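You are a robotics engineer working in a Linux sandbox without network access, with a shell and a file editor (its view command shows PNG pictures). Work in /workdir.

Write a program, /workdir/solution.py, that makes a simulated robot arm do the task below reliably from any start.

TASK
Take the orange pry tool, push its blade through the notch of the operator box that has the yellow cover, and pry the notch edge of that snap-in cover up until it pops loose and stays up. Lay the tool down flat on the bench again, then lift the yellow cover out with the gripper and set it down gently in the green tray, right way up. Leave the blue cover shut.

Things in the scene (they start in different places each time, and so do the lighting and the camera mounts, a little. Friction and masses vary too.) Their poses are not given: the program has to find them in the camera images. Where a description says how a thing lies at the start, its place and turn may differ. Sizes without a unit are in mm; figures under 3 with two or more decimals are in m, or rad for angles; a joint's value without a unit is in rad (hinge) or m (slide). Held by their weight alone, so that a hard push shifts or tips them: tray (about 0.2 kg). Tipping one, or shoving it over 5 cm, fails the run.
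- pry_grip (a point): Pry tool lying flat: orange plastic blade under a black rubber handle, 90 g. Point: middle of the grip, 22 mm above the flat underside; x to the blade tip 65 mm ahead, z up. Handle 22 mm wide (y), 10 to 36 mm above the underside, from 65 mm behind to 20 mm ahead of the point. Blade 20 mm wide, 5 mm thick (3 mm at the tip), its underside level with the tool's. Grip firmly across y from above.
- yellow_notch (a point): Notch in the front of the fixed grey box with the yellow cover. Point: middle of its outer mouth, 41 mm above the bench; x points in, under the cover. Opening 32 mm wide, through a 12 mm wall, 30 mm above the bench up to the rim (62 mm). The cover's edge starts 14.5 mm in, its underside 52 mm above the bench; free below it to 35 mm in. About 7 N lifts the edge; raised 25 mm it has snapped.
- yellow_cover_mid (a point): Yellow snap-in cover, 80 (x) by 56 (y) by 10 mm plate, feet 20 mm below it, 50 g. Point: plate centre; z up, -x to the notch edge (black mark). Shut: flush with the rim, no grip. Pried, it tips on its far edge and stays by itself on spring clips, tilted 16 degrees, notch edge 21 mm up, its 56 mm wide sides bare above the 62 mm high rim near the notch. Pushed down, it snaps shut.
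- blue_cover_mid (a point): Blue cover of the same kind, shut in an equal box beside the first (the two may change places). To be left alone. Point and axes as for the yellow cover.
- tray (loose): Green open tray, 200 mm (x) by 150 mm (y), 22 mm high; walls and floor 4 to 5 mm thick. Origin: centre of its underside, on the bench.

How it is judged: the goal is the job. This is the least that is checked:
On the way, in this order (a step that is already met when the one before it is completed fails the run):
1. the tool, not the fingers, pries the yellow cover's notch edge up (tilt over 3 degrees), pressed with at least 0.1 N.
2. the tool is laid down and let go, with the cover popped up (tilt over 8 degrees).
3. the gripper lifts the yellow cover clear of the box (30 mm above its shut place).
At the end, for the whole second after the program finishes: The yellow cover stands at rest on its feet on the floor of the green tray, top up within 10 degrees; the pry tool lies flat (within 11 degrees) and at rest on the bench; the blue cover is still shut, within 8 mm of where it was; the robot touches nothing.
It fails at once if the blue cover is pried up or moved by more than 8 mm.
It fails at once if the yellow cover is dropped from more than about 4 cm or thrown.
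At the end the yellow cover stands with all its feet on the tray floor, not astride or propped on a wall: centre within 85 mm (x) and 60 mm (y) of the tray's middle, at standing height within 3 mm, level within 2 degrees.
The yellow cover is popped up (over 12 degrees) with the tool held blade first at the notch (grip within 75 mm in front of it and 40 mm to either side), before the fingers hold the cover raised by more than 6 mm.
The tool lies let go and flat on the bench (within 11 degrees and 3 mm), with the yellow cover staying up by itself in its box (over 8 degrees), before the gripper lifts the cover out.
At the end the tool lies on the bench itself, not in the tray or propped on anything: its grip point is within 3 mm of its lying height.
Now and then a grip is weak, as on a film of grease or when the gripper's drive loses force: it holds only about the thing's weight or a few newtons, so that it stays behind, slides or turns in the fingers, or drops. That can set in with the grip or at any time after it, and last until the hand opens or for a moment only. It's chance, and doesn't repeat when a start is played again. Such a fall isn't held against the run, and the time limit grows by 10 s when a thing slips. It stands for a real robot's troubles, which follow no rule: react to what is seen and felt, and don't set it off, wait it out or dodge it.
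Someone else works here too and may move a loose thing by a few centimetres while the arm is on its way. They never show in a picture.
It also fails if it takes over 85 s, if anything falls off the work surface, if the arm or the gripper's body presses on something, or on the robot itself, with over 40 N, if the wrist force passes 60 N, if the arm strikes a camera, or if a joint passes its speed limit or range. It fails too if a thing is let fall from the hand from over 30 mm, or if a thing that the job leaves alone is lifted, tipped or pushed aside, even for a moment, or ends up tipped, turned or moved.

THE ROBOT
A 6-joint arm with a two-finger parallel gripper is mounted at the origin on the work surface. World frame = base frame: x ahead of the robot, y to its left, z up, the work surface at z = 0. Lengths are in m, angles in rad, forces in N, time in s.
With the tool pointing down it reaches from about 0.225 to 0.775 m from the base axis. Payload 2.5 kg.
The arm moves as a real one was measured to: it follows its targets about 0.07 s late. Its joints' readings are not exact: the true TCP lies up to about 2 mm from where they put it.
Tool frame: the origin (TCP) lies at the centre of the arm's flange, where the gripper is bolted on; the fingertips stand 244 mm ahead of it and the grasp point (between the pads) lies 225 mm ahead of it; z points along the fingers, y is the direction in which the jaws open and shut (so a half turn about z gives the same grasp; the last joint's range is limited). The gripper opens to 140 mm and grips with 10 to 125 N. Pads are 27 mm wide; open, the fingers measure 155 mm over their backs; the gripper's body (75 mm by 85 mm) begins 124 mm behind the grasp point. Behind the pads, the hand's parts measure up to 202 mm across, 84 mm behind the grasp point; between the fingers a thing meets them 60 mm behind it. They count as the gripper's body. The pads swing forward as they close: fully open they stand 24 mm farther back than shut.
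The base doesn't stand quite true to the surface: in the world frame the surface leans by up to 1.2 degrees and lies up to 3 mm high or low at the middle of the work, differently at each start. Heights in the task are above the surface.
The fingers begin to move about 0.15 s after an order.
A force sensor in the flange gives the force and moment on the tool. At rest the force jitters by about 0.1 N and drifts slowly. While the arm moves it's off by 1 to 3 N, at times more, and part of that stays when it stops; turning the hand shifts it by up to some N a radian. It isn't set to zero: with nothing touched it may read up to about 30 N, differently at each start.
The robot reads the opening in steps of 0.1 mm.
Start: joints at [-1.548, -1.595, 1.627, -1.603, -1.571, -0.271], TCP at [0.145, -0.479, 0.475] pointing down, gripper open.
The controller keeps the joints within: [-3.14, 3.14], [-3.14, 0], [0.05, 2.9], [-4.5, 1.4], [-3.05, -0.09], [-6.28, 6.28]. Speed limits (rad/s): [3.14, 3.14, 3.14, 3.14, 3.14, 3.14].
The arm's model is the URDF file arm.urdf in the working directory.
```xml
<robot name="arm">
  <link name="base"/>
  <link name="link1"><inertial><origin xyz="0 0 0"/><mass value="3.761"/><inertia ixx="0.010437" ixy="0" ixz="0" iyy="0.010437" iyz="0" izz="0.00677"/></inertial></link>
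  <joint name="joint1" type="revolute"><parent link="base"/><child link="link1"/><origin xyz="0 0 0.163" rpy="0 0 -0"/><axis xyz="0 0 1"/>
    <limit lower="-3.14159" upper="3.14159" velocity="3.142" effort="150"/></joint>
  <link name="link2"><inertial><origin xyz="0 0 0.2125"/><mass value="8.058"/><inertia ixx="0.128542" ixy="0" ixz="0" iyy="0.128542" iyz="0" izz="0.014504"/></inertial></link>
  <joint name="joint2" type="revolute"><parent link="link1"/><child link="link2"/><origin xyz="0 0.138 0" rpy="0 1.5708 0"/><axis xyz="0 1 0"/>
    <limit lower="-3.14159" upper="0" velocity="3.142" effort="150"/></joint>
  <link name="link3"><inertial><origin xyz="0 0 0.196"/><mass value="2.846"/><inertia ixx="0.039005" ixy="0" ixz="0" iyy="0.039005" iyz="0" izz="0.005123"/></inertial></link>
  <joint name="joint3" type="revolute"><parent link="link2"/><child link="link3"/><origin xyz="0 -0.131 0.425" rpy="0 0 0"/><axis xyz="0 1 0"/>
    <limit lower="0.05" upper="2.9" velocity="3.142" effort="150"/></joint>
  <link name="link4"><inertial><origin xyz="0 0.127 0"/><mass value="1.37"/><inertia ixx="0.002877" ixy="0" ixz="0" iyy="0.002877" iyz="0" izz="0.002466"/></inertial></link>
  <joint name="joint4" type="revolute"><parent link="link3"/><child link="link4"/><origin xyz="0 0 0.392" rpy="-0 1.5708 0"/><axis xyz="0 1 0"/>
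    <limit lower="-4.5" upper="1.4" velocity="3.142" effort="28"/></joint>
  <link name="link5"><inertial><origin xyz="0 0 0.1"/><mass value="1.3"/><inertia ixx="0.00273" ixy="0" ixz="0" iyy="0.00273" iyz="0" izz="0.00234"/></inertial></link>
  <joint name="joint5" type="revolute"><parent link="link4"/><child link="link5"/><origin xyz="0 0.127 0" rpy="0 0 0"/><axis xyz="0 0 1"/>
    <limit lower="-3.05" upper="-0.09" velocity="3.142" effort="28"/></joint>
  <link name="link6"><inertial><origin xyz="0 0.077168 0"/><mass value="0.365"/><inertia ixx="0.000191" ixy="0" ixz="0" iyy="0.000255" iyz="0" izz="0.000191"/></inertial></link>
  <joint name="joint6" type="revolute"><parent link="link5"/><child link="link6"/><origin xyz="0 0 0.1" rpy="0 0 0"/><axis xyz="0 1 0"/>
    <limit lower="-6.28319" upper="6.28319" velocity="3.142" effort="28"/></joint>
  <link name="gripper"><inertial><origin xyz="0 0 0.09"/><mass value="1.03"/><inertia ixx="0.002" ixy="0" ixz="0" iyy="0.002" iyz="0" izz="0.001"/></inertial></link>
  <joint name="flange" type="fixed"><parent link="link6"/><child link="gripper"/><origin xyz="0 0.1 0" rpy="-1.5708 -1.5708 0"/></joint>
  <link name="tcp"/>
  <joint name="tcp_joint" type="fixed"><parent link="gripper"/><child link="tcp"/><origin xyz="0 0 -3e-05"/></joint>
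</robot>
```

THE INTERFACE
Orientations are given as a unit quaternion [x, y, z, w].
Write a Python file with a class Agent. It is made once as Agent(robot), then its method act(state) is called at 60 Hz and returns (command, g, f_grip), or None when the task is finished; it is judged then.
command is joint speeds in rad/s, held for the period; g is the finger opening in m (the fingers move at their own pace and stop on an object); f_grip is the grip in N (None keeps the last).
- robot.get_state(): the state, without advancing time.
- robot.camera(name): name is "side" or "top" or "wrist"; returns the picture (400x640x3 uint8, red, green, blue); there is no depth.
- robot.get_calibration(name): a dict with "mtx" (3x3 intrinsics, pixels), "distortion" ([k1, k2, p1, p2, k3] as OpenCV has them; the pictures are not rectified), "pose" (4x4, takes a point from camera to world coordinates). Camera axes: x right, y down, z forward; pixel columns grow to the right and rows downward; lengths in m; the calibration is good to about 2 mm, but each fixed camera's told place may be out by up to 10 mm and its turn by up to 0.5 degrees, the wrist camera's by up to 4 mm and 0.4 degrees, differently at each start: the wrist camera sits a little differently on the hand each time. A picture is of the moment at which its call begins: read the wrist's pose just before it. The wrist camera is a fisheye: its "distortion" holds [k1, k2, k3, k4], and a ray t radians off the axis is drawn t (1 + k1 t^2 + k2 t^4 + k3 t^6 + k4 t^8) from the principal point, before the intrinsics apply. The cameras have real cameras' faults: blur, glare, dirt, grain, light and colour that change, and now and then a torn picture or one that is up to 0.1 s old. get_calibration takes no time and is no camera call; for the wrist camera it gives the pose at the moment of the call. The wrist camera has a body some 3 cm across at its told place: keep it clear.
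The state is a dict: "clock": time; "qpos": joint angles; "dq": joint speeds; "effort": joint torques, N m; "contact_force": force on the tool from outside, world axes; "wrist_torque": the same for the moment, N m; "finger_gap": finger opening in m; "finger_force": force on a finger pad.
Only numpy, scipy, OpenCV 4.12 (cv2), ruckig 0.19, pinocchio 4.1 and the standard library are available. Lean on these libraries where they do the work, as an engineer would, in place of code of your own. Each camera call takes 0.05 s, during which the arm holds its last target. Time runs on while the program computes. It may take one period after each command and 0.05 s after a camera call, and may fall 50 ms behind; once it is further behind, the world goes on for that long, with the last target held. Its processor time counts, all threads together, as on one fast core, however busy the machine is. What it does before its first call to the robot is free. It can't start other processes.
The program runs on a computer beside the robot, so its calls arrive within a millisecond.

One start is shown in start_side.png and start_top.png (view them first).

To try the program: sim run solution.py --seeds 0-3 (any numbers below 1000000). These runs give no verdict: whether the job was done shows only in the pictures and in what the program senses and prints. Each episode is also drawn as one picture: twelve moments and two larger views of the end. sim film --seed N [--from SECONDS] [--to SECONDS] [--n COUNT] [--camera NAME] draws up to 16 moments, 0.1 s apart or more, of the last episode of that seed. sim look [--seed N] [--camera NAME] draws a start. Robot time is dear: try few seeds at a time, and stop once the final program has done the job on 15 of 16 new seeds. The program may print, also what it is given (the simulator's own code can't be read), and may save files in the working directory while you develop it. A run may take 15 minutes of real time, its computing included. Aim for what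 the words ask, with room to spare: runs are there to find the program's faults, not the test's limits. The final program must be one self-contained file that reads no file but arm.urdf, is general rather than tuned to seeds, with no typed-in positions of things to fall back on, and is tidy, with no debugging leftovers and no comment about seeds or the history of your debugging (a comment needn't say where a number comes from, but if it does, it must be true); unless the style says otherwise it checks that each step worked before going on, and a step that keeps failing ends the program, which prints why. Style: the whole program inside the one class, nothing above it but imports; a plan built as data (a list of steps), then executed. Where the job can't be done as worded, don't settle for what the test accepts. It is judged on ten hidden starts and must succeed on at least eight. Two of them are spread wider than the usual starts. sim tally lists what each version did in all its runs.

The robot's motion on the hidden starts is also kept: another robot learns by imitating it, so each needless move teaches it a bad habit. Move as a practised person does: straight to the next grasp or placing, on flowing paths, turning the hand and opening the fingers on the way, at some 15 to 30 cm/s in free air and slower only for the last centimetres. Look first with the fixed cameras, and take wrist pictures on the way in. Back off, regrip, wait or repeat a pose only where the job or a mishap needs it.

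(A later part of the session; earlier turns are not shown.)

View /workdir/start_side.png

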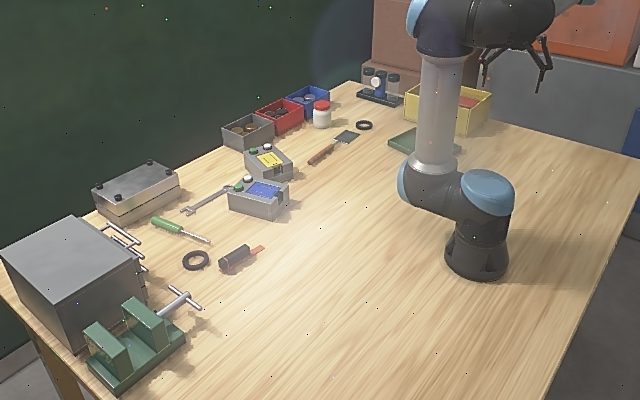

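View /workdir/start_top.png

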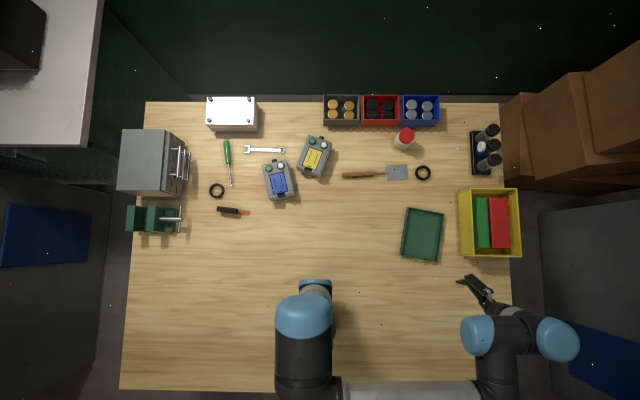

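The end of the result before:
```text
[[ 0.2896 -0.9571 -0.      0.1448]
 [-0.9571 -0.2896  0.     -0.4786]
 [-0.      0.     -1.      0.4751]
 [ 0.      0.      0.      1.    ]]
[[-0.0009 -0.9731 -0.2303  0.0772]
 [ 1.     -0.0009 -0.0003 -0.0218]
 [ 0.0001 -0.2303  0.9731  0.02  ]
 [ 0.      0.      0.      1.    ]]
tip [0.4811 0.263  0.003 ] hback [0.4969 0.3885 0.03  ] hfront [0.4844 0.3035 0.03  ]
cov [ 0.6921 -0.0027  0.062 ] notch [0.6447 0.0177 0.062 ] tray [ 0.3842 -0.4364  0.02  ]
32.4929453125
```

```bash
cd /workdir; python3 -c "
import pickle,glob,cv2,numpy as np
np.set_printoptions(precision=4,suppress=True)
D=pickle.load(open(sorted(glob.glob('data/p0*'))[0],'rb'))
c=D['top_c'];im=np.mean(D['top'],0).astype(np.uint8)
# ortho 1mm/px, x up, y left
xs=np.arange(.8,.2,-.001);ys=np.arange(.55,-.55,-.001)
X,Y=np.meshgrid(xs,ys,indexing='ij');P=np.stack([X,Y,0*X+.04],-1)
p=(P-c['pose'][:3,3])@c['pose'][:3,:3];u=p[...,0]/p[...,2]*291.3+319.66;v=p[...,1]/p[...,2]*291.3+205.49
cv2.imwrite('/tmp/z.png',cv2.remap(im,u.astype('f'),v.astype('f'),cv2.INTER_CUBIC)[:,:,::-1])"
```

View /tmp/z.png

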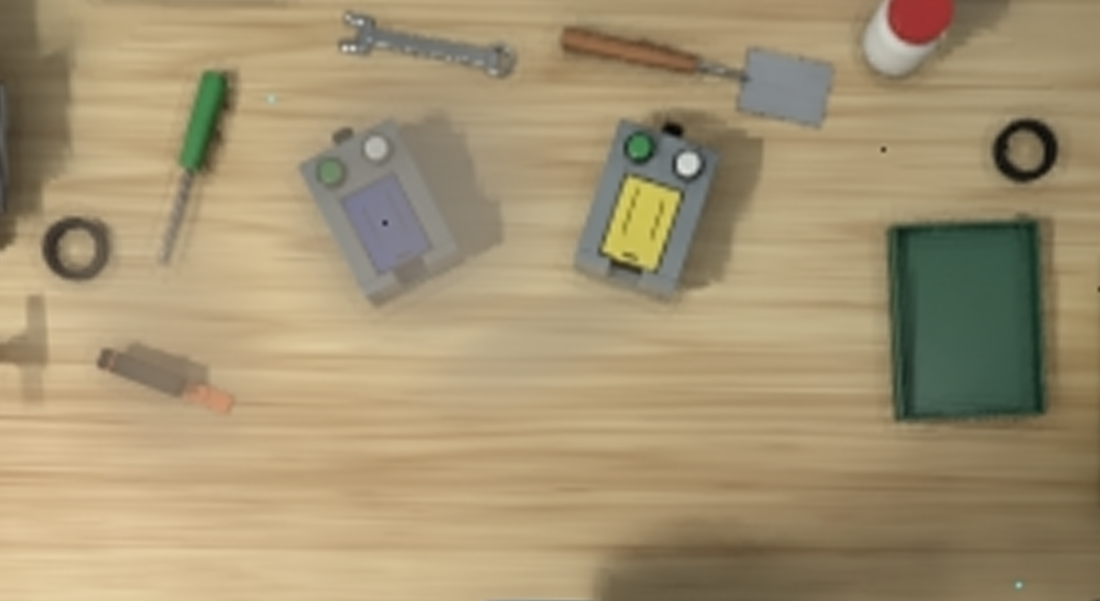

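```bash
cd /workdir; cat > dev/pbase.py <<'E'
import numpy as np, pickle, pinocchio as pin
from scipy.spatial.transform import Rotation as Rot
class Agent:
    def __init__(s, robot):
        s.r=robot; s.m=pin.buildModelFromUrdf('arm.urdf'); s.d=s.m.createData(); s.f=s.m.getFrameId('tcp')
        s.g=.14; s.F=100; s.log=[]; s.pics=[]; s.gen=None; s.tag=''
    def fk(s,q):
        pin.framesForwardKinematics(s.m,s.d,q); return s.d.oMf[s.f].homogeneous.copy()
    def H(s,p):
        T=np.eye(4); T[:3,:3]=Rot.from_euler('ZYX',[p[3],p[4],np.pi]).as_matrix(); T[:3,3]=p[:3]-.225*T[:3,2]; return T
    def ik(s,T,q):
        for _ in range(4):
            C=s.fk(q); e=np.r_[T[:3,3]-C[:3,3],pin.log3(T[:3,:3]@C[:3,:3].T)]
            q=q+np.linalg.solve(pin.computeFrameJacobian(s.m,s.d,q,s.f,pin.LOCAL_WORLD_ALIGNED),e)
        return q
    def snap(s,tag,n='wrist'):
        st=s.r.get_state(); c=s.r.get_calibration(n); im=s.r.camera(n)
        s.pics.append(dict(tag=tag,cam=n,st=st,cal=c,im=im,H=s.fk(st['qpos']),t2=s.r.get_state()['clock']))
    def go(s,p,T,snaps=(),stop=None):
        p0=s.p.copy(); p=np.array(p,float); n=int(T*60)
        for i in range(1,n+1):
            u=i/n; s.p=p0+(p-p0)*(u**3*(10-15*u+6*u*u))
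            if i in snaps: s.snap('mv')
            yield
            if stop and stop(): break
    def wait(s,T):
        for i in range(int(T*60)): yield
    def act(s,st):
        s.st=st
        if s.gen is None:
            s.q=st['qpos'].copy(); C=s.fk(s.q); s.p=np.r_[C[:3,3]+.225*C[:3,2],np.arctan2(C[1,0],C[0,0]),0]; s.gen=s.script()
        try: next(s.gen)
        except StopIteration:
            pickle.dump((s.log,s.pics),open(s.out,'wb')); return None
        q=s.ik(s.H(s.p),s.q); v=(q-s.q)*60; s.q=q
        s.log.append(dict(st,qt=q.copy(),p=s.p.copy(),g=s.g,tag=s.tag))
        return v,s.g,s.F
E
cat dev/pbase.py - > dev/probe1.py <<'E'
    out='data/p1.pkl'
    def script(s):
        s.snap('start'); s.g=.044
        yb=np.radians(-18); yt=np.radians(-109.6)
        yield from s.go([.5,-.07,.17,yb,0],2.6,snaps=(50,80,110)); yield from s.wait(.3); s.snap('box')
        yield from s.go([.48,-.06,.115,yb,0],.8); yield from s.wait(.3); s.snap('box')
        yield from s.go([.45,0.05,.115,yb,0],.8); yield from s.wait(.3); s.snap('box')
        yield from s.go([.422,.382,.15,yt,0],2.2); yield from s.wait(.3); s.snap('tool')
        yield from s.go([.422,.382,.08,yt,0],.8); yield from s.wait(.3); s.snap('tool'); s.snap('s','side')
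        yield from s.go([.422,.382,.032,yt,0],1,stop=lambda:False); yield from s.wait(.3); s.snap('tool')
        s.g=0; yield from s.wait(1.); s.snap('grip')
        yield from s.go([.422,.382,.1,yt,0],.8); yield from s.wait(.3); s.snap('held');s.snap('s','side')
        yield from s.go([.46,-.054,.1,yb,0],2.6); yield from s.wait(.3); s.snap('held')
        yield from s.go([.45,-.051,.07,yb,0],.6); yield from s.wait(.3); s.snap('held');s.snap('s','side')
E
sim run dev/probe1.py --seeds 0; python3 -c "
import pickle,cv2,numpy as np
L,P=pickle.load(open('data/p1.pkl','rb'))
I=[p['im'][:,:,::-1] for p in P if p['tag']!='mv' and p['cam']=='wrist']
print(len(I))
I+=[0*I[0]]*(12-len(I))
cv2.imwrite('/tmp/z.png',np.vstack([np.hstack(I[i*3:i*3+3]) for i in range(4)]))"
```

View /tmp/z.png

```text
seed 0: ran (18.05 s)
  peaks (forces smoothed over 0.04 s; joint_speed as a share of its limit): {'wrist_N': 43.31, 'joint_speed': 0.62}
seed 0 drawn, picture: /workdir/pics/film_3_0.png
1 run
11
```

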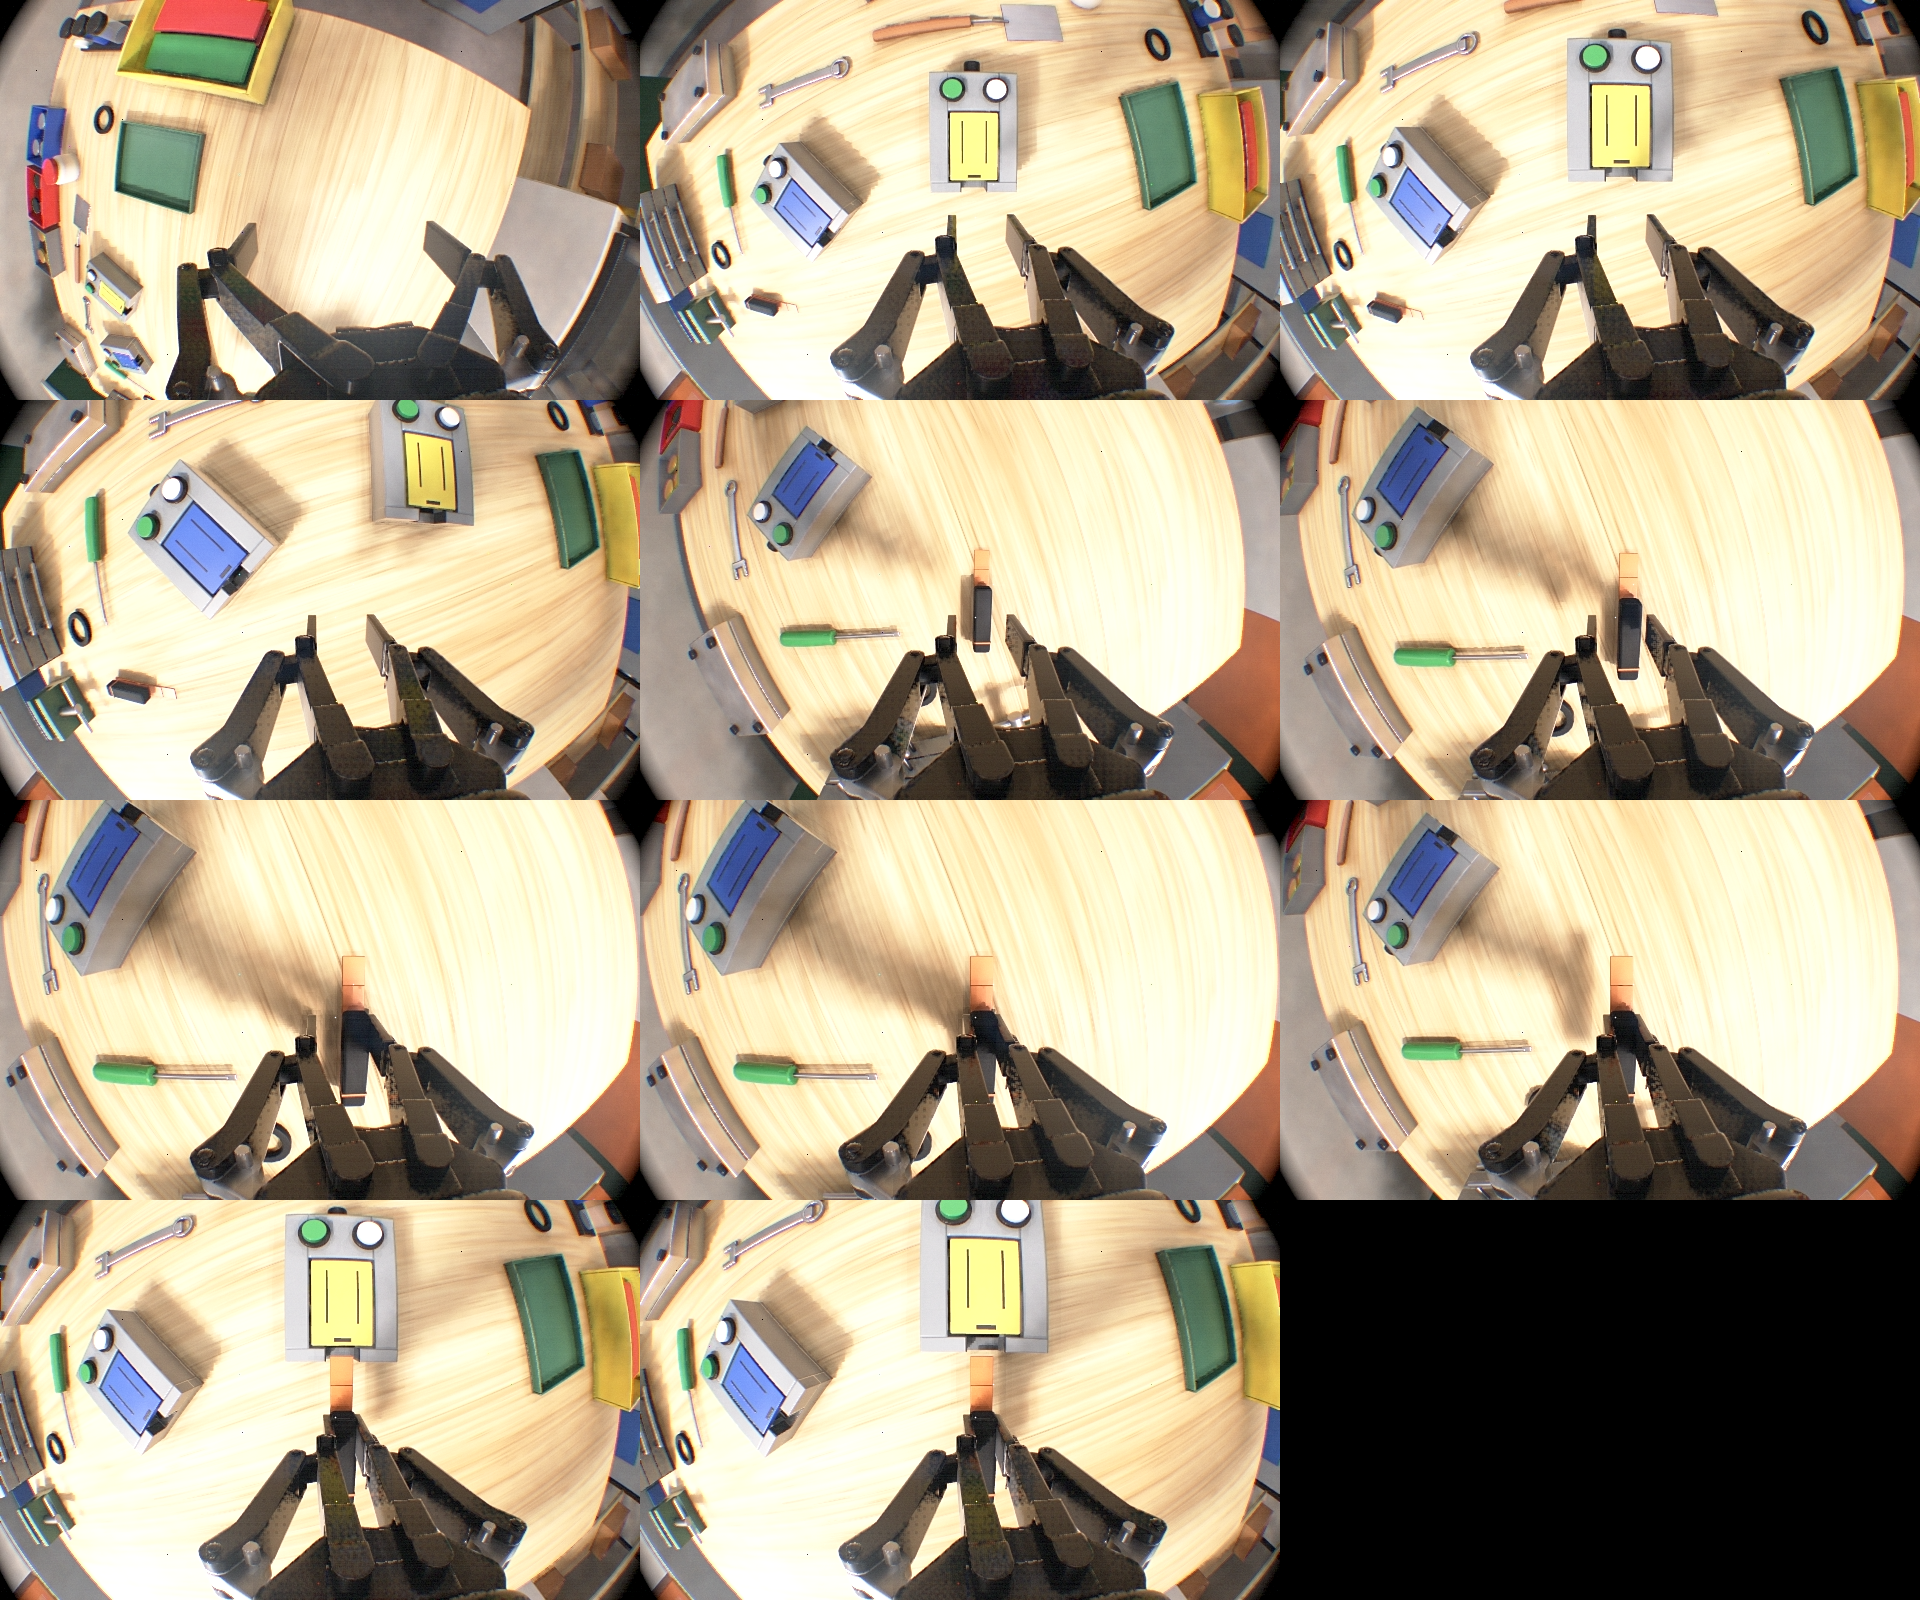

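```bash
cd /workdir; cat > dev/an1.py <<'E'
import pickle,cv2,numpy as np,pinocchio as pin
np.set_printoptions(precision=3,suppress=True,linewidth=200)
L,P=pickle.load(open('data/p1.pkl','rb'))
m=pin.buildModelFromUrdf('arm.urdf');d=m.createData();f=m.getFrameId('tcp')
def fk(q):
    pin.framesForwardKinematics(m,d,q);H=d.oMf[f].homogeneous;return H[:3,3]+.225*H[:3,2]
for i in list(range(0,4))+list(range(72,96)):
    l=L[i];print(i,round(l['clock'],3),l['qt'][0].round(4),l['qpos'][0].round(4),l['dq'][0].round(3),l['contact_force'])
k=[i for i,l in enumerate(L) if l['g']==0][0]
for i in list(range(k-2,k+40,2))+list(range(k+40,k+130,5)):
    l=L[i];print(i,round(l['clock'],3),(fk(l['qpos'])-l['p'][:3])*1000,l['finger_gap'],round(l['finger_force'],1),l['contact_force'],l['wrist_torque'])
print([(round(l['clock'],2),round(l['finger_gap'],4)) for l in L[:90:6]])
F=np.array([l['contact_force'] for l in L]);print(F[::15])
I=[p['im'][:,:,::-1] for p in P if p['tag']!='mv' and p['cam']=='wrist']
z=lambda a:cv2.resize(a,None,fx=4,fy=4,interpolation=cv2.INTER_CUBIC)
cv2.imwrite('/tmp/z.png',np.vstack([np.hstack([z(I[2][20:200,270:420]),z(I[5][130:310,270:420]),z(I[9][90:270,270:420])]),np.hstack([z(I[3][0:180,350:500]),z(I[3][50:230,130:280]),z(I[0][110:290,110:260])])]))
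E
python3 dev/an1.py
```

View /tmp/z.png

View /workdir/pics/film_3_0.png

```text
0 0.0 -1.5483 -1.5483 0.001 [ 2.301  4.096 -6.84 ]
1 0.067 -1.5483 -1.5483 0.001 [ 2.307  4.266 -7.023]
2 0.083 -1.5483 -1.5483 0.002 [ 2.125  3.775 -6.728]
3 0.1 -1.5482 -1.5483 -0.003 [ 2.283  3.898 -6.771]
72 1.3 -1.1029 -1.1677 0.839 [-3.124  3.755 -7.083]
73 1.317 -1.088 -1.1536 0.854 [-3.287  3.978 -7.641]
74 1.333 -1.0729 -1.1393 0.866 [-3.412  4.137 -7.236]
75 1.35 -1.0577 -1.1248 0.876 [-2.834  4.294 -8.077]
76 1.367 -1.0424 -1.1102 0.884 [-2.908  5.604 -7.594]
77 1.383 -1.0271 -1.0953 0.894 [-2.161  5.105 -6.908]
78 1.4 -1.0116 -1.0804 0.905 [-2.779  5.135 -7.375]
79 1.417 -0.9961 -1.0653 0.911 [-3.406  3.909 -7.799]
80 1.483 -0.9805 -1.0193 0.327 [ 0.057  8.416 -7.569]
81 1.5 -0.965 -1.0134 0.377 [-6.615  1.155 -6.245]
82 1.517 -0.9494 -1.0059 0.528 [-6.955  0.138 -6.254]
83 1.533 -0.9338 -0.9959 0.665 [-7.246  0.583 -6.516]
84 1.55 -0.9183 -0.984 0.767 [-5.461  1.71  -6.496]
85 1.567 -0.9028 -0.9706 0.833 [-5.494  2.122 -6.732]
86 1.583 -0.8874 -0.9563 0.88 [-4.113  3.408 -6.411]
87 1.6 -0.8721 -0.9415 0.904 [-4.12   4.01  -6.877]
88 1.617 -0.8569 -0.9263 0.916 [-4.325  3.657 -6.264]
89 1.633 -0.8418 -0.911 0.922 [-4.01   3.111 -5.973]
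90 1.65 -0.8269 -0.8956 0.919 [-3.821  4.433 -6.527]
91 1.667 -0.8121 -0.8803 0.92 [-3.794  3.149 -6.859]
92 1.683 -0.7974 -0.865 0.916 [-4.695  3.454 -7.164]
93 1.7 -0.783 -0.8498 0.908 [-4.417  3.302 -7.126]
94 1.717 -0.7687 -0.8348 0.897 [-3.824  4.624 -7.235]
95 1.733 -0.7547 -0.8199 0.888 [-3.827  3.922 -7.165]
598 10.467 [0.008 0.005 0.008] 0.043995 0.0 [ 8.619  1.082 -6.43 ] [ 0.063 -0.257  0.071]
600 10.5 [0.005 0.006 0.008] 0.043995 0.0 [ 8.469  1.036 -6.562] [ 0.073 -0.246  0.066]
602 10.583 [-0.004  0.009  0.   ] 0.043995 0.0 [ 8.474  0.839 -6.829] [ 0.074 -0.237  0.039]
604 10.617 [-0.005  0.008  0.003] 0.043995 0.0 [ 8.316  0.956 -6.486] [ 0.067 -0.243  0.057]
606 10.65 [0.003 0.014 0.015] 0.043995 0.0 [ 8.486  1.048 -6.563] [ 0.073 -0.248  0.054]
608 10.683 [-0.01   0.01   0.002] 0.043995 0.0 [ 8.572  1.069 -6.732] [ 0.066 -0.256  0.057]
610 10.717 [-0.01   0.008  0.   ] 0.041685 0.3 [ 4.643  2.969 -6.163] [0.462 0.499 0.07 ]
612 10.75 [-0.037  0.043  0.015] 0.034125 0.1 [ 7.753  1.194 -6.552] [ 0.111 -0.197  0.063]
614 10.783 [-0.03   0.042  0.011] 0.025830000000000002 0.1 [ 7.893  0.837 -6.498] [ 0.111 -0.171  0.066]
616 10.817 [0.11  0.058 0.19 ] 0.019110000000000002 73.6 [ 6.703 -1.753  3.196] [-0.499  0.319  0.06 ]
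618 10.85 [0.303 0.153 0.464] 0.018165 97.6 [ 7.673  0.422 -3.113] [-0.119  0.007  0.063]
620 10.883 [0.283 0.139 0.444] 0.018165 97.6 [ 7.499  0.411 -0.218] [-0.153  0.025  0.064]
622 10.917 [0.285 0.141 0.448] 0.018165 97.6 [ 7.676  0.379 -0.722] [-0.155 -0.005  0.051]
624 10.95 [0.284 0.14  0.441] 0.018165 97.6 [ 7.573  0.425 -0.73 ] [-0.144  0.008  0.066]
626 10.983 [0.284 0.152 0.453] 0.018165 97.6 [ 7.846  0.458 -0.683] [-0.132  0.002  0.077]
628 11.017 [0.276 0.14  0.436] 0.018165 97.6 [ 7.648  0.353 -0.874] [-0.147  0.009  0.055]
630 11.05 [0.28  0.147 0.441] 0.018165 97.6 [ 7.596  0.453 -0.738] [-0.125  0.011  0.072]
632 11.083 [0.282 0.143 0.441] 0.018165 97.6 [ 7.678  0.193 -0.915] [-0.138  0.012  0.067]
634 11.117 [0.29  0.136 0.448] 0.018165 97.6 [ 7.382  0.334 -0.759] [-0.14   0.01   0.048]
636 11.15 [0.294 0.146 0.454] 0.018165 97.6 [ 7.634  0.44  -1.057] [-0.144  0.021  0.074]
638 11.183 [0.288 0.139 0.448] 0.018165 97.6 [ 7.726  0.427 -0.815] [-0.128  0.023  0.078]
640 11.217 [0.287 0.142 0.454] 0.018165 97.6 [ 7.364  0.61  -1.217] [-0.145  0.025  0.065]
645 11.3 [0.288 0.139 0.448] 0.018165 97.6 [ 7.698  0.396 -0.649] [-0.144  0.03   0.061]
650 11.383 [0.294 0.143 0.462] 0.018165 97.6 [ 7.367  0.298 -0.78 ] [-0.135  0.014  0.074]
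655 11.467 [0.283 0.144 0.448] 0.018165 97.6 [ 7.357  0.481 -0.836] [-0.138  0.015  0.072]
660 11.55 [0.28  0.15  0.448] 0.018165 97.6 [ 7.892  0.676 -0.612] [-0.144  0.006  0.057]
665 11.683 [ 0.264  0.131 -0.608] 0.018165 97.6 [ 9.186  1.625 -4.5  ] [ 0.18  -0.477  0.067]
670 11.767 [-0.16  -0.099 -4.171] 0.018165 97.6 [ 8.095  0.616 -8.738] [ 0.048 -0.23   0.053]
675 11.85 [-0.268 -0.16  -8.038] 0.018165 97.6 [ 7.918  0.453 -8.816] [ 0.051 -0.228  0.049]
680 11.933 [ -0.258  -0.147 -10.945] 0.018165 97.6 [ 9.049  0.547 -8.783] [ 0.083 -0.222  0.054]
685 12.017 [ -0.168  -0.095 -12.102] 0.018165 97.6 [ 8.084  0.152 -9.052] [ 0.035 -0.235  0.034]
690 12.1 [ -0.049  -0.023 -11.187] 0.018165 97.6 [ 8.085  0.734 -8.357] [ 0.034 -0.231  0.067]
695 12.183 [ 0.05   0.043 -8.466] 0.018165 97.6 [ 8.372  1.09  -7.477] [ 0.059 -0.229  0.054]
700 12.267 [ 0.119  0.088 -4.738] 0.018165 97.6 [ 7.558  0.979 -7.587] [ 0.067 -0.217  0.053]
705 12.35 [ 0.141  0.103 -1.34 ] 0.018165 97.6 [ 8.364  1.218 -7.236] [ 0.048 -0.223  0.06 ]
710 12.433 [0.079 0.063 0.047] 0.018165 97.6 [ 7.925  1.134 -7.899] [ 0.056 -0.217  0.06 ]
715 12.517 [-0.     0.008  0.006] 0.018165 97.6 [ 8.48   0.991 -8.545] [ 0.053 -0.23   0.052]
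720 12.6 [-0.06  -0.021 -0.064] 0.018165 97.6 [ 8.728  0.924 -8.044] [ 0.069 -0.244  0.056]
725 12.683 [-0.062 -0.022 -0.084] 0.018165 97.6 [ 8.42   1.08  -8.297] [ 0.059 -0.246  0.039]
[(0.0, 0.14), (0.15, 0.14), (0.25, 0.1301), (0.35, 0.1052), (0.45, 0.0801), (0.55, 0.0551), (0.65, 0.044), (0.75, 0.044), (0.85, 0.044), (1.0, 0.044), (1.1, 0.044), (1.2, 0.044), (1.3, 0.044), (1.4, 0.044), (1.55, 0.044)]
[[ 2.301  4.096 -6.84 ]
 [ 1.402  3.31  -7.038]
 [ 1.078  3.639 -7.622]
 [-0.126  3.939 -7.06 ]
 [-0.9    3.869 -7.251]
 [-2.834  4.294 -8.077]
 [-3.821  4.433 -6.527]
 [-4.99   2.67  -7.017]
 [-7.618  2.28  -7.046]
 [-7.255  2.322 -7.242]
 [-7.546  1.57  -7.48 ]
 [-7.838  1.04  -7.169]
 [-7.463  0.832 -6.515]
 [-6.98   1.596 -6.64 ]
 [-7.67   1.472 -7.918]
 [-8.091  1.658 -7.003]
 [-7.628  1.662 -6.661]
 [-6.671  0.333 -7.267]
 [-7.705  1.189 -7.394]
 [-7.872  2.028 -6.881]
 [-7.52   1.041 -7.11 ]
 [-7.909  0.497 -7.021]
 [-6.89   0.788 -7.248]
 [-5.583  2.604 -6.425]
 [-3.619  3.036 -6.156]
 [-0.08   3.405 -7.171]
 [ 4.903  3.733 -5.929]
 [ 6.536  3.231 -6.357]
 [ 8.33   1.813 -6.337]
 [ 8.383  1.081 -7.136]
 [ 8.426  0.874 -7.305]
 [ 8.2    0.987 -6.209]
 [ 8.066  0.783 -5.927]
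 [ 8.215 -0.001 -7.915]
 [ 7.978  1.029 -6.91 ]
 [ 7.975  0.947 -6.584]
 [ 8.059  0.956 -6.742]
 [-3.386 -2.259  4.362]
 [ 8.097  1.005 -7.504]
 [ 8.12   0.886 -6.487]
 [ 8.469  1.036 -6.562]
 [ 6.933  1.17  -3.813]
 [ 7.596  0.453 -0.738]
 [ 7.698  0.396 -0.649]
 [ 7.892  0.676 -0.612]
 [ 7.918  0.453 -8.816]
 [ 8.085  0.734 -8.357]
 [ 8.364  1.218 -7.236]
 [ 8.728  0.924 -8.044]
 [ 8.12   1.042 -8.155]
 [ 7.893  1.853 -7.528]
 [ 6.808  3.401 -6.944]
 [ 5.405  3.52  -8.196]
 [ 1.657  4.489 -7.173]
 [-0.339  5.08  -7.972]
 [-3.365  4.115 -8.122]
 [-5.38   2.541 -8.032]
 [-7.3    1.474 -7.996]
 [-7.443  0.826 -7.603]
 [-7.457  1.539 -8.029]
 [-7.82   1.33  -7.956]
 [-7.246  1.199 -6.615]
 [-7.566  0.897 -8.087]
 [-7.551  1.341 -7.862]]
```

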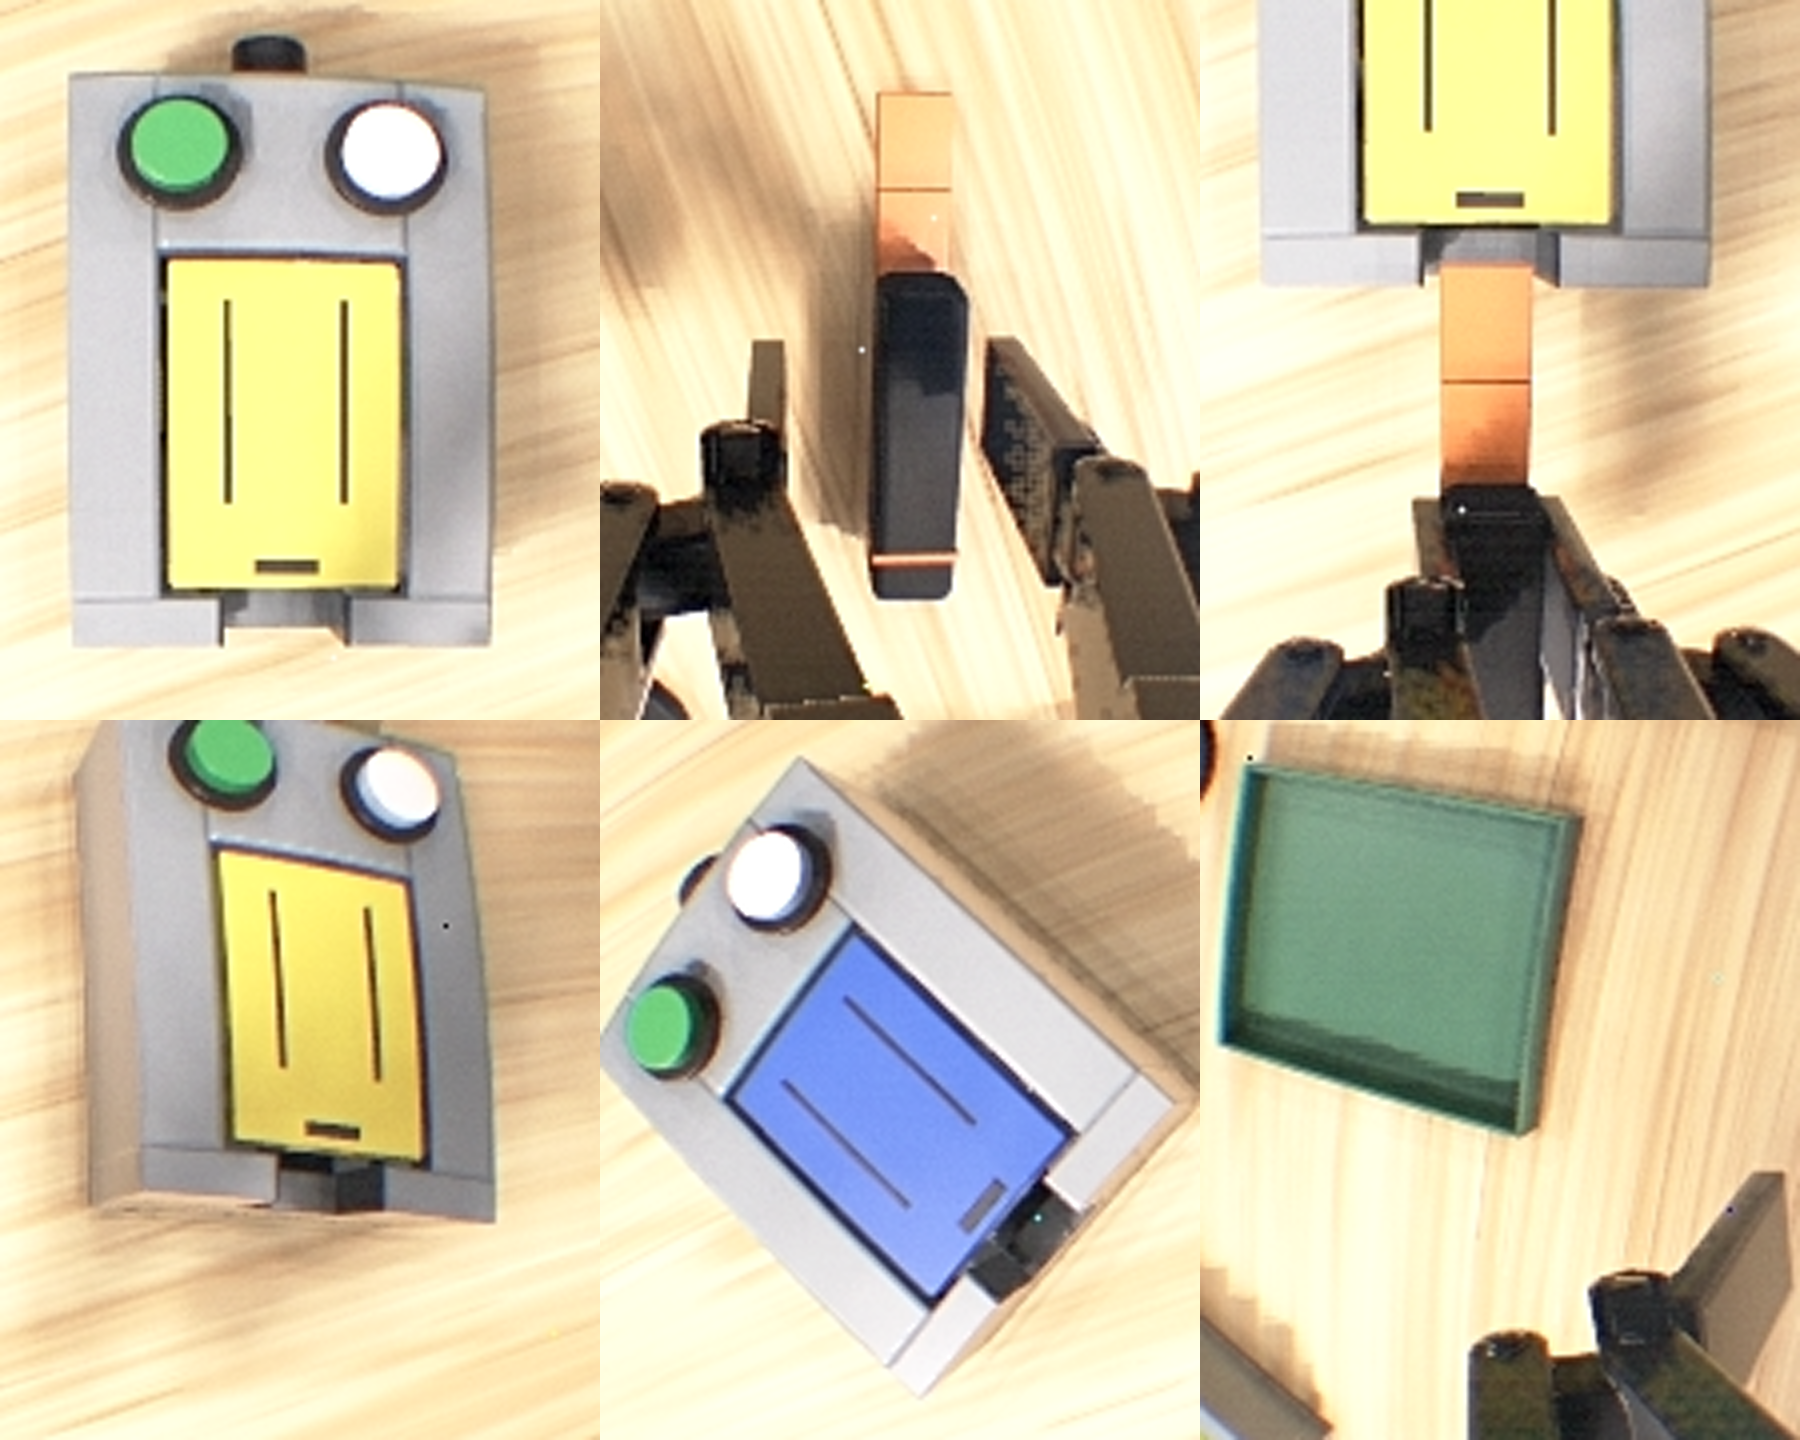

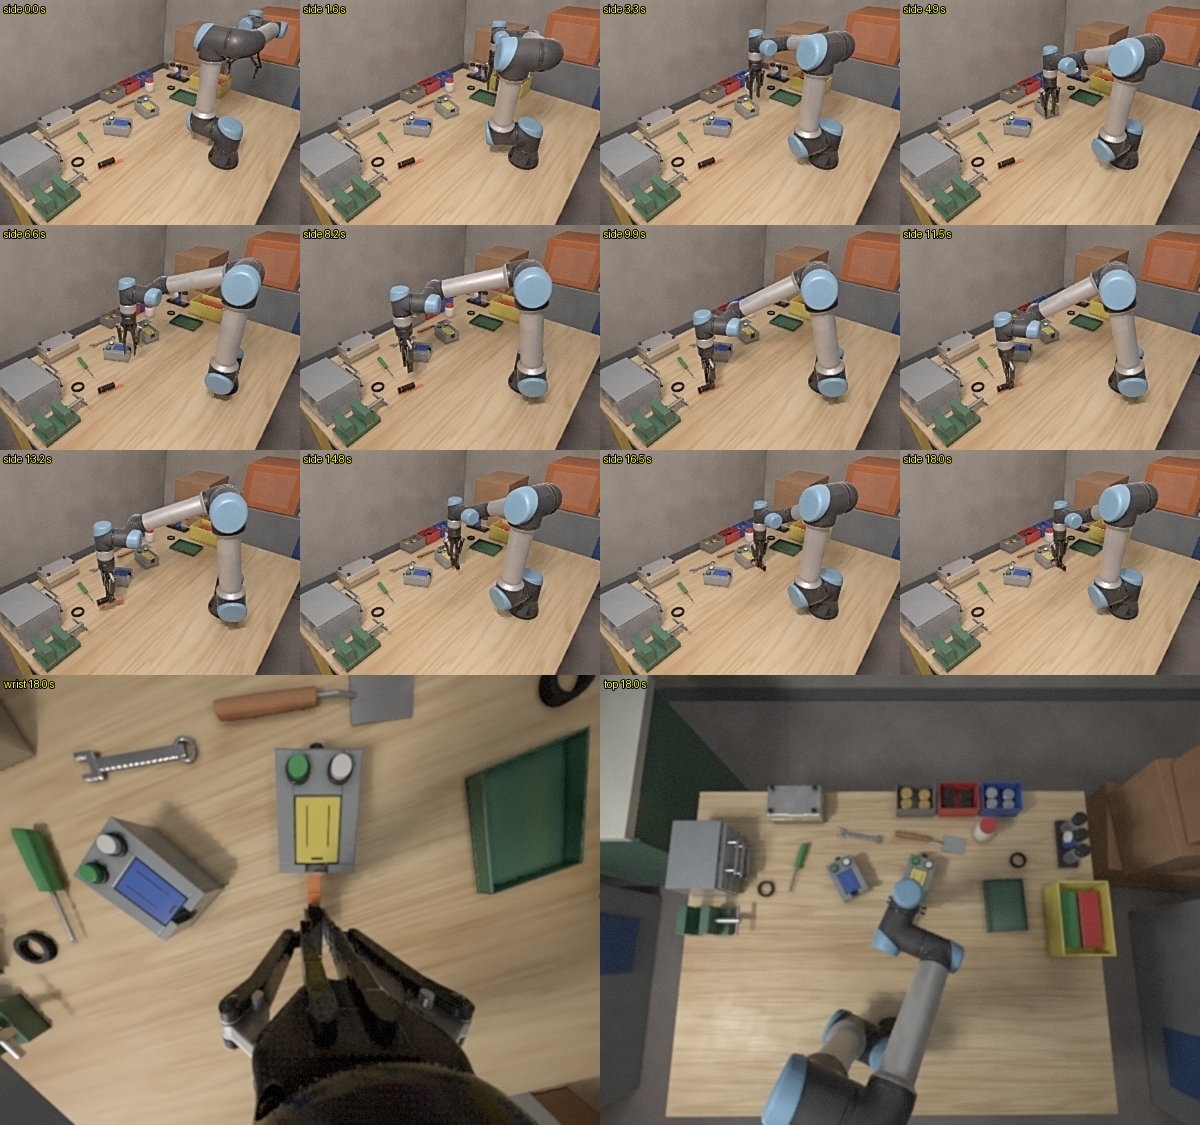

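```bash
cd /workdir; (for s in $(seq 0 23); do f=$(sim look --seed $s --camera wrist | sed 's/picture: //'); mv $f data/look/wrist_$s.png; done; for s in 7 8 9 11 24 32 37 39 41 59 72 76 78 88 97 105; do f=$(sim look --seed $s --camera side | sed 's/picture: //'); mv $f data/look/side_$s.png; done) ; python3 -c "
import cv2,numpy as np,pickle
I=[cv2.imread(f'data/look/wrist_{i}.png')[190:330,160:530] for i in range(24)]
L,P=pickle.load(open('data/p1.pkl','rb'))
M=np.hstack([p['im'][:,:,::-1] for p in P if p['tag']=='mv'])[:,:1850]
cv2.imwrite('/tmp/z.png',np.vstack([np.hstack(I[i*5:i*5+5]) for i in range(4)]+[M]))"
```

View /tmp/z.png

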